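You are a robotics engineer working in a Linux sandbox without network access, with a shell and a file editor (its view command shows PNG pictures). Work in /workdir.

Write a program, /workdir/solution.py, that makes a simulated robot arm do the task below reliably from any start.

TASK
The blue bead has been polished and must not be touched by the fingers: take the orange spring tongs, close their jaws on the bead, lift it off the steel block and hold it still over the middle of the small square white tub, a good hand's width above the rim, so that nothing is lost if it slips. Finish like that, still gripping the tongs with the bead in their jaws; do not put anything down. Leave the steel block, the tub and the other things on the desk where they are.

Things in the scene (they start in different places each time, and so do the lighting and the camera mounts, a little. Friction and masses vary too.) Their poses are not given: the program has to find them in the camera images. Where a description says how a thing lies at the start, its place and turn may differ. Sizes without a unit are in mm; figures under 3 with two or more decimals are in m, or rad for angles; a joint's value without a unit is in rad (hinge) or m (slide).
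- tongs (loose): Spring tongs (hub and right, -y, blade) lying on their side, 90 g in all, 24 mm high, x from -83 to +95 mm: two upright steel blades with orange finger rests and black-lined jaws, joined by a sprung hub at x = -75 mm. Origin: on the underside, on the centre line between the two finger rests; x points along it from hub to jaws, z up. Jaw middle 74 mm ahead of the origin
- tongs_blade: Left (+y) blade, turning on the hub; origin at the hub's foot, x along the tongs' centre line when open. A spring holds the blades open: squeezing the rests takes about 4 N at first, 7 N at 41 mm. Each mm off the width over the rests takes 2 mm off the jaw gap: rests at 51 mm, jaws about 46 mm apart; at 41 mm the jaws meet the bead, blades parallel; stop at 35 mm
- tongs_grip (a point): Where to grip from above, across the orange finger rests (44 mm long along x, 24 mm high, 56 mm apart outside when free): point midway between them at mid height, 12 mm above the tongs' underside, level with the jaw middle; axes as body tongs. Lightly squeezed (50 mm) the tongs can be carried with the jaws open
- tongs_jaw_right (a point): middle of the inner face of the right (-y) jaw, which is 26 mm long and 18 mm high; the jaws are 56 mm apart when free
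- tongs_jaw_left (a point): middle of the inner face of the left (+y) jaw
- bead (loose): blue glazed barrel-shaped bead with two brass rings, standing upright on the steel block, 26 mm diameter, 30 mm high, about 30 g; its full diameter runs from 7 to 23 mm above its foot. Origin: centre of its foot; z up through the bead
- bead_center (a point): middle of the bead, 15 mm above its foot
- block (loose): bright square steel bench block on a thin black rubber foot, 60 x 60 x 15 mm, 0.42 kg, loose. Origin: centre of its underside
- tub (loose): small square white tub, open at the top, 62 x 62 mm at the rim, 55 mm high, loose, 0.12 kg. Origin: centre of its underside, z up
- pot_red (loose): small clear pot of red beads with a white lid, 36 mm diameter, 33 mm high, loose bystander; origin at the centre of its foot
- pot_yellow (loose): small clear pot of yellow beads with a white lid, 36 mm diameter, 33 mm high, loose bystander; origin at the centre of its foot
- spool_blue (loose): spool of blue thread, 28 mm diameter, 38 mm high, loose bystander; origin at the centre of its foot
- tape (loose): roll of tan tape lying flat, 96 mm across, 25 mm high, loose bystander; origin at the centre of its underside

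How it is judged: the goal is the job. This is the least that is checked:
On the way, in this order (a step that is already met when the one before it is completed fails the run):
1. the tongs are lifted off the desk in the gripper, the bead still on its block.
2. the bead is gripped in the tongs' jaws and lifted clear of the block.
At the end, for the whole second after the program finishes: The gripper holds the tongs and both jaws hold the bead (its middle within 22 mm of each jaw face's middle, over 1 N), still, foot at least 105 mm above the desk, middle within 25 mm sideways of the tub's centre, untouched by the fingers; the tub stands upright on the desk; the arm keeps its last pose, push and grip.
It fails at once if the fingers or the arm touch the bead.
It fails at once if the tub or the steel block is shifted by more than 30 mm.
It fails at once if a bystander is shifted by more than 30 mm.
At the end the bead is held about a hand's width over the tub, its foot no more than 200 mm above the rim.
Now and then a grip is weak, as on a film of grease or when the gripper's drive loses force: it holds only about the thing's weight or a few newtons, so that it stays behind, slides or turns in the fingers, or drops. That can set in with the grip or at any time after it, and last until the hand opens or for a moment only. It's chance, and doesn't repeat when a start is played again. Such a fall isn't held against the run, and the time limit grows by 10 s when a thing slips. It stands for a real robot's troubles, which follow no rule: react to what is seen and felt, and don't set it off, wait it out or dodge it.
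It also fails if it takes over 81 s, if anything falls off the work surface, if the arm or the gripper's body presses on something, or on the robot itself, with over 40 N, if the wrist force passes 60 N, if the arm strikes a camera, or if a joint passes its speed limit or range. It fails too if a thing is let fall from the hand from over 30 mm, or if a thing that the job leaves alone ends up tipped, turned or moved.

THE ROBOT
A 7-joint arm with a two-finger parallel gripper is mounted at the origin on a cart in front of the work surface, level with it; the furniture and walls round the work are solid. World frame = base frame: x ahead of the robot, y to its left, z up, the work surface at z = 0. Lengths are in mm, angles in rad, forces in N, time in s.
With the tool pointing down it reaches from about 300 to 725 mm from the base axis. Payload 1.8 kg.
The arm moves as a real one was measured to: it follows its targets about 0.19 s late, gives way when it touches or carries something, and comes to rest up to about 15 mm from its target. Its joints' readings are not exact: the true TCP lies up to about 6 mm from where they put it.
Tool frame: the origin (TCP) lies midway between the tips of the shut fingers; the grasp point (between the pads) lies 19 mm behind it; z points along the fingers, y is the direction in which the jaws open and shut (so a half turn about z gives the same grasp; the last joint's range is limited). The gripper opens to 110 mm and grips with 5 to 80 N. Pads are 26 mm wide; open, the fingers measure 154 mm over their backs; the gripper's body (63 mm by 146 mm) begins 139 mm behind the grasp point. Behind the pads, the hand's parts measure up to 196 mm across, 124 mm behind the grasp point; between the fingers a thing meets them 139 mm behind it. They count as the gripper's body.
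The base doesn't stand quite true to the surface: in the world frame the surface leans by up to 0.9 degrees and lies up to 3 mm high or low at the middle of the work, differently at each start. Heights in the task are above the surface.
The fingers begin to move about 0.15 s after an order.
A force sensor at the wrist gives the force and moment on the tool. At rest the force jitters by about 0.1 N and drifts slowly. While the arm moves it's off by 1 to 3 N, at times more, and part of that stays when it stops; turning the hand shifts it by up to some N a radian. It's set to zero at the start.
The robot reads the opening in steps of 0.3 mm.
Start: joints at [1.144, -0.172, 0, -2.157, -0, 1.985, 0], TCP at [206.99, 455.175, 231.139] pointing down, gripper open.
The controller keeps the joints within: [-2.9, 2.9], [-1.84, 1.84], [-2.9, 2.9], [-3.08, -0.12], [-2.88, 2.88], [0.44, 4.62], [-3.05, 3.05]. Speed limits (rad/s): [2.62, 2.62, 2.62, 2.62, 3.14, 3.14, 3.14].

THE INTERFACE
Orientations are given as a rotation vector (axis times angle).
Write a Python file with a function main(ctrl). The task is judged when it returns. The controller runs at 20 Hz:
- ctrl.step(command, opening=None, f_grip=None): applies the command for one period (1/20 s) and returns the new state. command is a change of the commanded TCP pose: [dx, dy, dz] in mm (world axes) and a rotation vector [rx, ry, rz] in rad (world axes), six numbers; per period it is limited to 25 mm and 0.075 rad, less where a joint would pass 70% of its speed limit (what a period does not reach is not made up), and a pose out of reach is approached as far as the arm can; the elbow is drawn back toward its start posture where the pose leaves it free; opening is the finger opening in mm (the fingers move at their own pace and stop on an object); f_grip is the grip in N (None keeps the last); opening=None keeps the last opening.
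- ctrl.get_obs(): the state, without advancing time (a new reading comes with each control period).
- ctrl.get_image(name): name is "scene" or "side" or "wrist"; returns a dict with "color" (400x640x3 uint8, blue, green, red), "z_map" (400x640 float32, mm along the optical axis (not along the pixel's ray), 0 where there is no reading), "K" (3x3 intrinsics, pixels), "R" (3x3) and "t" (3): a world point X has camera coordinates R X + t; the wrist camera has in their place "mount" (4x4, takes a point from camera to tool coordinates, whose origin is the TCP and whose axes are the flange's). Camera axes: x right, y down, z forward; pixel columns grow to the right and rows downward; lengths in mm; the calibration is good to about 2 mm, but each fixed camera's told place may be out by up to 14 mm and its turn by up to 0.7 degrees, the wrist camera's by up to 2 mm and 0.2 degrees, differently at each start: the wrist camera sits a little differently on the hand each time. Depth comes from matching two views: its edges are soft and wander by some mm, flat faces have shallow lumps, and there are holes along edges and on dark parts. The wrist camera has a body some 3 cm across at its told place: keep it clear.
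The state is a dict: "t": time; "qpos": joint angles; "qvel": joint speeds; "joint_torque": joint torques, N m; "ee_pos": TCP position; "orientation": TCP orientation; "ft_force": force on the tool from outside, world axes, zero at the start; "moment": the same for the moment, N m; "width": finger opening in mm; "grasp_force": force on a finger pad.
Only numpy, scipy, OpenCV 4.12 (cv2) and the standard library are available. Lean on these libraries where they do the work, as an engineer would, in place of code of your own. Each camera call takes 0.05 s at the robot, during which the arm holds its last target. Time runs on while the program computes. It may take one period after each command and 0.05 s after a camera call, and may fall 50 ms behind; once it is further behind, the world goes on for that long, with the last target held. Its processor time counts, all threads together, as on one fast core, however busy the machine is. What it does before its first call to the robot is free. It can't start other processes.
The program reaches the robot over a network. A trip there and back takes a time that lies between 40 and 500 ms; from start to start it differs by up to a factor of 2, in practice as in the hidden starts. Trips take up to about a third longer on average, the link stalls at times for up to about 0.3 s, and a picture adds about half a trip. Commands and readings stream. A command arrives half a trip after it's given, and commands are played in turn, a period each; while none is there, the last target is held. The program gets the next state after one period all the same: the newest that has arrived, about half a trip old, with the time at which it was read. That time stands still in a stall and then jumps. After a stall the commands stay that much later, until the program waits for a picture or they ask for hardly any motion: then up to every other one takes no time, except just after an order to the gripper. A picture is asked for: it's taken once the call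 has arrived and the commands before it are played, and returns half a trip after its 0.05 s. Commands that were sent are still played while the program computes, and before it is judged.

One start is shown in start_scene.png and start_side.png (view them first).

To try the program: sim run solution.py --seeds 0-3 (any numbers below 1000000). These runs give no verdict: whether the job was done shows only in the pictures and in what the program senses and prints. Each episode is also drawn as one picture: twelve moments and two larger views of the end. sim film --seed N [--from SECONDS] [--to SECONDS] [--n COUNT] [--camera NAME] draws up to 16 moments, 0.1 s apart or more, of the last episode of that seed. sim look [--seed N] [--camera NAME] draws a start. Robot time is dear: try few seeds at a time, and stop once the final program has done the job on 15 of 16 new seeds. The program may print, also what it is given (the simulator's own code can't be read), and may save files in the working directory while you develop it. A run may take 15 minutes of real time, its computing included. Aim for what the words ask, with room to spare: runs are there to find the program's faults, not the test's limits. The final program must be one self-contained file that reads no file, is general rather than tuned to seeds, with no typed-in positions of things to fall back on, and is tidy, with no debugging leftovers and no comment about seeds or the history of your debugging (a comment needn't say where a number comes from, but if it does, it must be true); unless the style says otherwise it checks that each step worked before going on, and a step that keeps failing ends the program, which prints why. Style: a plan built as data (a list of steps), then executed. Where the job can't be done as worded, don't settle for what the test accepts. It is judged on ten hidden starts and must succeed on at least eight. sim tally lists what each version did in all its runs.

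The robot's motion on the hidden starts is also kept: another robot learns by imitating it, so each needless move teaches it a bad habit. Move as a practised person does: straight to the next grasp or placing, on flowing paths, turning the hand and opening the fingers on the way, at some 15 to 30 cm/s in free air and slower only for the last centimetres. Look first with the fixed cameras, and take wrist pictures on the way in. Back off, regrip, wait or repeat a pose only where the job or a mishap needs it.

View /workdir/start_scene.png

View /workdir/start_side.png

```bash
cd /workdir; ls -la; sim --help; sim run --help; sim look --help; sim film --help; nproc; python3 -c "import matplotlib; print(matplotlib.__version__)"
```

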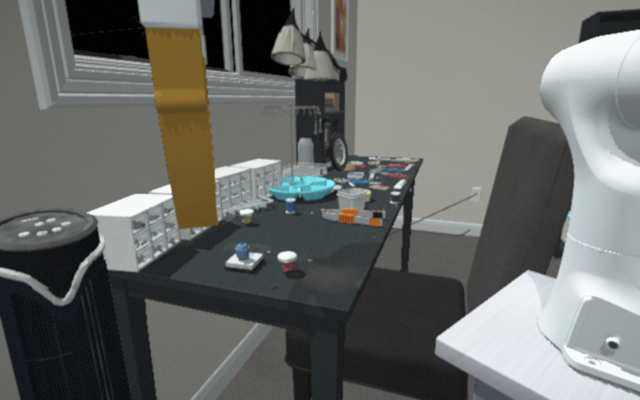

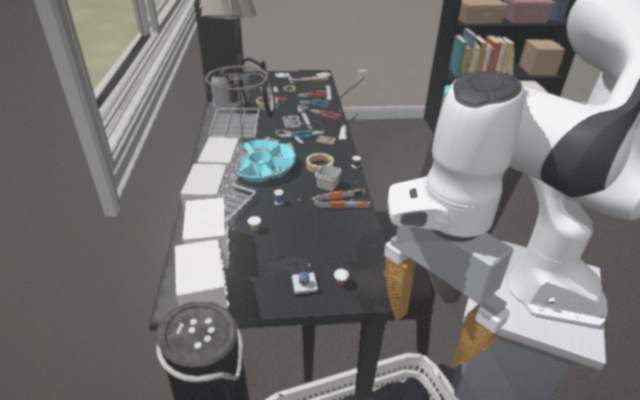

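```text
total 740
drwxr-xr-x  3 agent agent   4096 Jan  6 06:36 .
drwxr-xr-x 23 root  root    4096 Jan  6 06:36 ..
drwxr-xr-x  2 agent agent   4096 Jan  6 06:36 pics
-rw-r--r--  1 agent agent 369286 Jan  1  1970 start_scene.png
-rw-r--r--  1 agent agent 370366 Jan  1  1970 start_side.png
usage: sim [-h] {run,look,film,tally} ...

positional arguments:
  {run,look,film,tally}

options:
  -h, --help            show this help message and exit
usage: sim run [-h] [--seeds SEEDS] [--film] program

positional arguments:
  program

options:
  -h, --help     show this help message and exit
  --seeds SEEDS
  --film
usage: sim look [-h] [--seed SEED] [--camera CAMERA]

options:
  -h, --help       show this help message and exit
  --seed SEED
  --camera CAMERA
usage: sim film [-h] [--seed SEED] [--from START] [--to STOP] [--n N]
                [--camera CAMERA]

options:
  -h, --help       show this help message and exit
  --seed SEED
  --from START
  --to STOP
  --n N
  --camera CAMERA
4
Traceback (most recent call last):
  File "<string>", line 1, in <module>
    import matplotlib; print(matplotlib.__version__)
    ^^^^^^^^^^^^^^^^^
ModuleNotFoundError: No module named 'matplotlib'
```

```bash
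cd /workdir; mkdir -p d; cat > probe.py <<'E'
import numpy as np, pickle, time
def main(ctrl):
    s=ctrl.get_obs(); print(s)
    out={}
    for n in ("scene","side","wrist"):
        out[n]=ctrl.get_image(n); print(n,ctrl.get_obs()['t'])
    out['s']=ctrl.get_obs()
    import os
    k=len(os.listdir('d'))
    pickle.dump(out,open('d/p_%d_%d.pkl'%(k,int(out['side']['t'][0]*100)),'wb'))
    for n in ("scene","side"):
        i=out[n]; print(n,i['K'],-i['R'].T@i['t'])
    print(out['wrist']['K'],out['wrist']['mount'])
E
sim run probe.py --seeds 0-1; ls d pics; for s in 2 3 4 5; do sim look --seed $s --camera side; done
```

```text
seed 0: ran (2.39 s)
  peaks (forces smoothed over 0.04 s; joint_speed as a share of its limit): {'wrist_N': 0.08, 'joint_speed': 0.0}
  printed:
    {'t': 0.0, 'qpos': array([ 1.14397313e+00, -1.72929529e-01, -9.13430116e-04, -2.15614546e+00,
           -1.18512856e-07,  1.98554722e+00,  1.67843289e-05]), 'qvel': array([-9.72336298e-04,  2.06422216e-04, -4.10825072e-04,  3.21731204e-04,
            5.76542555e-04,  8.46160150e-04,  9.36496571e-05]), 'joint_torque': array([-2.61932740e-02, -2.67970249e+01, -1.09887737e-01,  2.48578138e+01,
            7.34646489e-01,  2.54808381e+00, -3.35007185e-02]), 'ee_pos': array([207.62565228, 455.48945583, 232.05360557]), 'orientation': array([-2.64114317, -1.69858974, -0.00294511]), 'ft_force': array([0., 0., 0.]), 'moment': array([-0.00156379, -0.00101152, -0.00235219]), 'grasp_force': 0.0, 'width': 110.376}
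    scene 0.2583
    side 0.625
    wrist 0.9917
    scene [[368.58118882   0.         318.67142365]
     [  0.         368.58118882 198.85333738]
     [  0.           0.           1.        ]] [-85.551756   552.0719186  307.18969328]
    side [[450.38274652   0.         317.39304269]
     [  0.         450.38274652 201.34632276]
     [  0.           0.           1.        ]] [187.99734428 957.04065432 830.38732756]
    [[429.32038774   0.         318.01950624]
     [  0.         429.32038774 198.09456694]
     [  0.           0.           1.        ]] [[-8.90715331e-04 -9.69954246e-01 -2.43285772e-01  8.07364525e+01]
     [ 9.99999595e-01 -8.95951897e-04 -8.91240887e-05 -8.20350440e-01]
     [-1.31526061e-04 -2.43285753e-01  9.69954651e-01 -2.21635964e+02]
     [ 0.00000000e+00  0.00000000e+00  0.00000000e+00  1.00000000e+00]]
seed 1: ran (2.24 s)
  peaks (forces smoothed over 0.04 s; joint_speed as a share of its limit): {'wrist_N': 0.06, 'joint_speed': 0.0}
  printed:
    {'t': 0.0, 'qpos': array([ 1.14399052e+00, -1.72902758e-01, -9.25241679e-04, -2.15615416e+00,
            2.71787258e-06,  1.98559086e+00, -4.70583145e-06]), 'qvel': array([-0.00059133, -0.00010558,  0.00062823,  0.00056659,  0.00040117,
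            0.00016344,  0.00045981]), 'joint_torque': array([ -0.22633759, -26.36343062,  -0.33393977,  24.98897884,
             0.76107347,   2.60391767,  -0.0344741 ]), 'ee_pos': array([207.62575593, 455.49905647, 232.03995856]), 'orientation': array([-2.64111404, -1.69861972, -0.002952  ]), 'ft_force': array([0., 0., 0.]), 'moment': array([ 0.00232116, -0.00531071,  0.00157123]), 'grasp_force': 0.0, 'width': 110.376}
    scene 0.2333
    side 0.55
    wrist 0.8583
    scene [[368.58118882   0.         318.67142365]
     [  0.         368.58118882 198.85333738]
     [  0.           0.           1.        ]] [-62.29625637 575.58137648 302.22966429]
    side [[450.38274652   0.         317.39304269]
     [  0.         450.38274652 201.34632276]
     [  0.           0.           1.        ]] [216.09646104 968.79412539 847.51782464]
    [[429.32038774   0.         318.01950624]
     [  0.         429.32038774 198.09456694]
     [  0.           0.           1.        ]] [[-8.90715331e-04 -9.69954246e-01 -2.43285772e-01  8.07363955e+01]
     [ 9.99999595e-01 -8.95951897e-04 -8.91240887e-05 -8.19678418e-01]
     [-1.31526061e-04 -2.43285753e-01  9.69954651e-01 -2.21633432e+02]
     [ 0.00000000e+00  0.00000000e+00  0.00000000e+00  1.00000000e+00]]
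2 run
d:
p_0_53697.pkl
p_1_54025.pkl

pics:
picture: /workdir/pics/look_1.png
picture: /workdir/pics/look_2.png
picture: /workdir/pics/look_3.png
picture: /workdir/pics/look_4.png
```

```bash
cd /workdir; ls pics; for s in 6 7 8 9; do sim look --seed $s --camera side; done; cat > v.py <<'E'
import pickle,glob,cv2,numpy as np
for k,f in enumerate(sorted(glob.glob('d/p_*'))):
    o=pickle.load(open(f,'rb'))
    rows=[]
    for n in ('scene','side','wrist'):
        z=o[n]['z_map']; zz=cv2.applyColorMap(np.clip(z/2000*255,0,255).astype('u1'),cv2.COLORMAP_TURBO); zz[z==0]=0
        rows.append(np.hstack([o[n]['color'],zz]))
    cv2.imwrite(f'v{k}.png',np.vstack(rows))
ims=[cv2.imread(f'pics/look_{i}.png') for i in range(1,9)]
print(ims[0].shape)
ims=[cv2.resize(i[110:350,170:430],None,fx=1.8,fy=1.8,interpolation=cv2.INTER_CUBIC) for i in ims]
cv2.imwrite('looks.png',np.vstack([np.hstack(ims[:4]),np.hstack(ims[4:])]))
E
python3 v.py
```

View /workdir/v0.png

View /workdir/looks.png

```text
look_1.png
look_2.png
look_3.png
look_4.png
picture: /workdir/pics/look_5.png
picture: /workdir/pics/look_6.png
picture: /workdir/pics/look_7.png
picture: /workdir/pics/look_8.png
(400, 640, 3)
```

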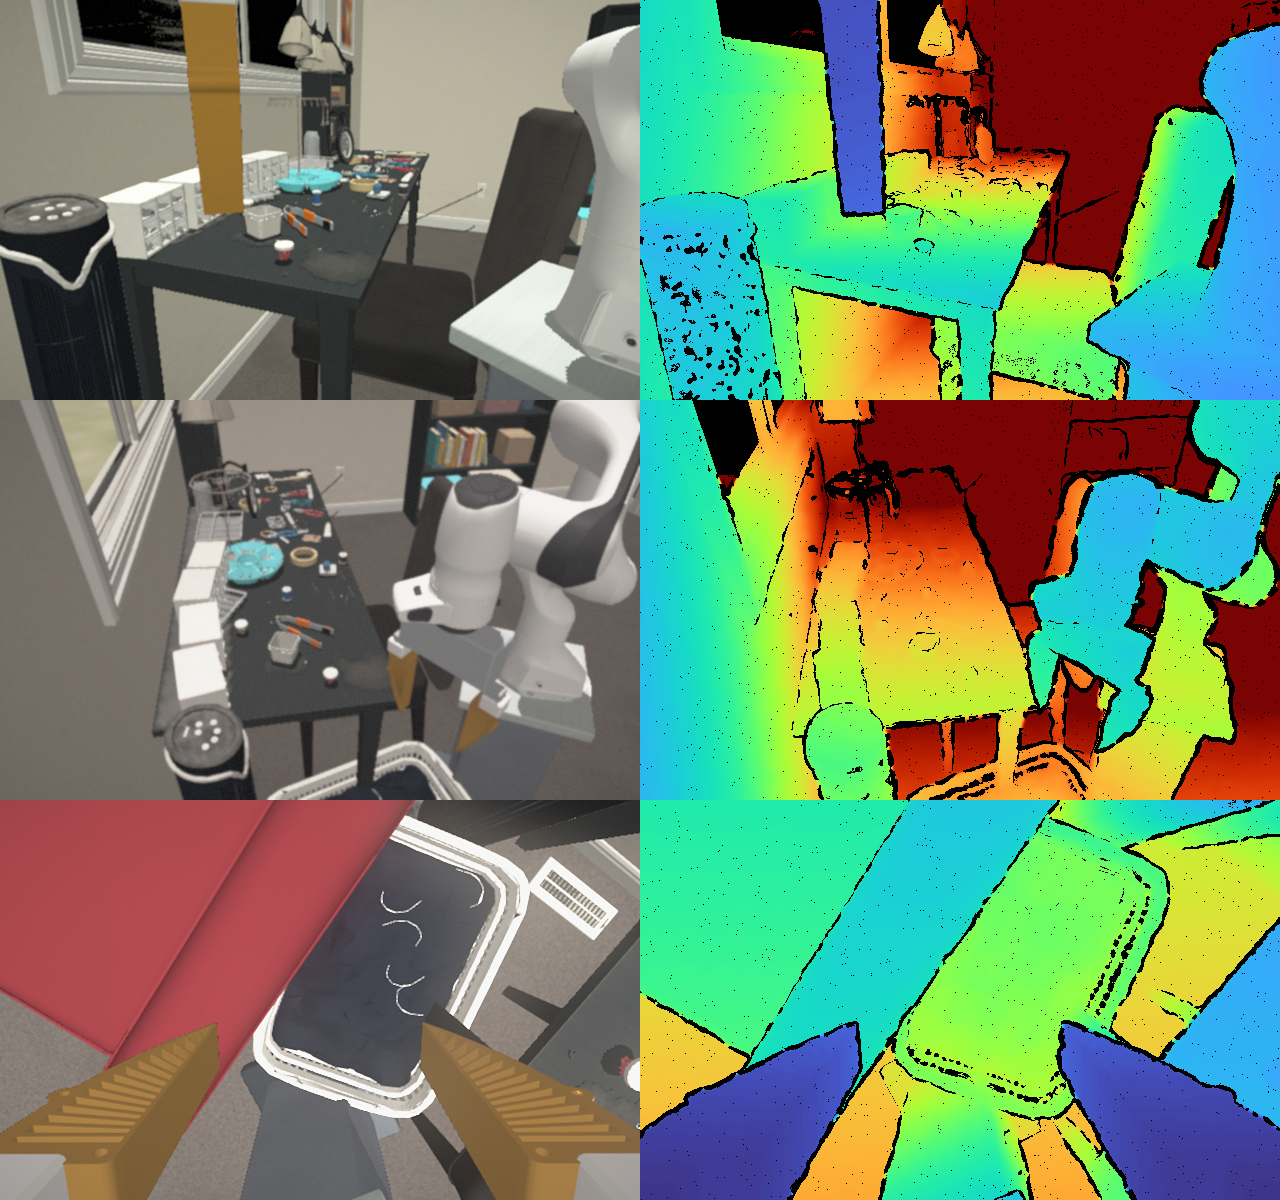

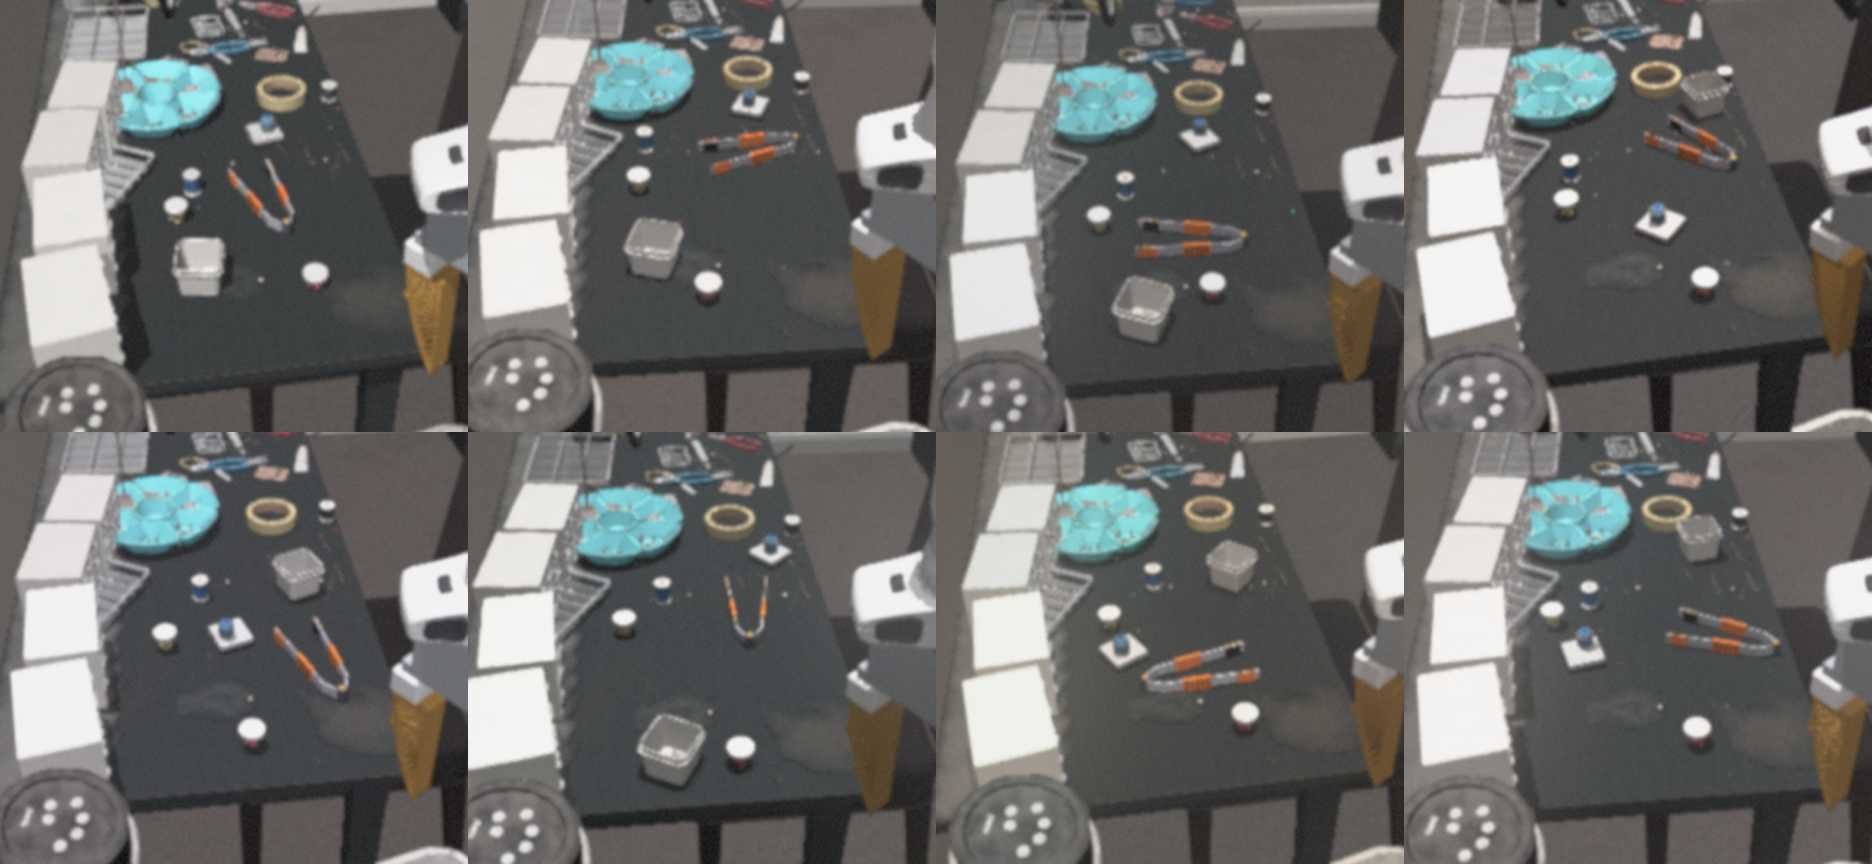

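```bash
cd /workdir; cat > v2.py <<'E'
import pickle,glob,cv2,numpy as np
def cloud(i):
    z=i['z_map'];K=i['K'];v,u=np.mgrid[:400,:640]
    P=np.dstack([(u-K[0,2])/K[0,0]*z,(v-K[1,2])/K[1,1]*z,z])
    return (P-i['t'])@i['R']
rows=[]
for k,f in enumerate(sorted(glob.glob('d/p_*'))):
    o=pickle.load(open(f,'rb')); row=[]
    print(o['wrist'].keys())
    for n in ('side','scene'):
        P=cloud(o[n]); ok=(o[n]['z_map']>0)&(P[...,2]>-30)&(P[...,2]<150)
        p=P[ok]; c=o[n]['color'][ok]; i=np.argsort(p[:,2]);p=p[i];c=c[i]
        a=np.zeros((900,600,3),'u1');b=a.copy()
        h=cv2.applyColorMap(np.clip((p[:,2]+20)/100*255,0,255).astype('u1')[:,None],cv2.COLORMAP_TURBO)[:,0]
        for q,cc,hh in zip(p,c,h):
            x=(int(850-q[0]),int(q[1]+550))
            cv2.circle(a,x,2,cc.tolist(),-1);cv2.circle(b,x,2,hh.tolist(),-1)
        row+=[a,b]
    rows.append(np.hstack(row))
cv2.imwrite('top.png',cv2.resize(np.vstack(rows),None,fx=.8,fy=.8,interpolation=cv2.INTER_AREA))
E
python3 v2.py; for s in $(seq 10 33); do sim look --seed $s --camera side >/dev/null; done; python3 -c "
import cv2,numpy as np
ims=[cv2.imread(f'pics/look_{i}.png') for i in range(9,33)]
ims=[cv2.resize(i[130:330,200:400],None,fx=1.6,fy=1.6,interpolation=cv2.INTER_CUBIC) for i in ims]
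cv2.imwrite('looks.png',np.vstack([np.hstack(ims[k:k+6]) for k in range(0,24,6)]))"
```

View /workdir/top.png

View /workdir/looks.png

```text
dict_keys(['color', 'z_map', 'K', 'mount'])
dict_keys(['color', 'z_map', 'K', 'mount'])
```

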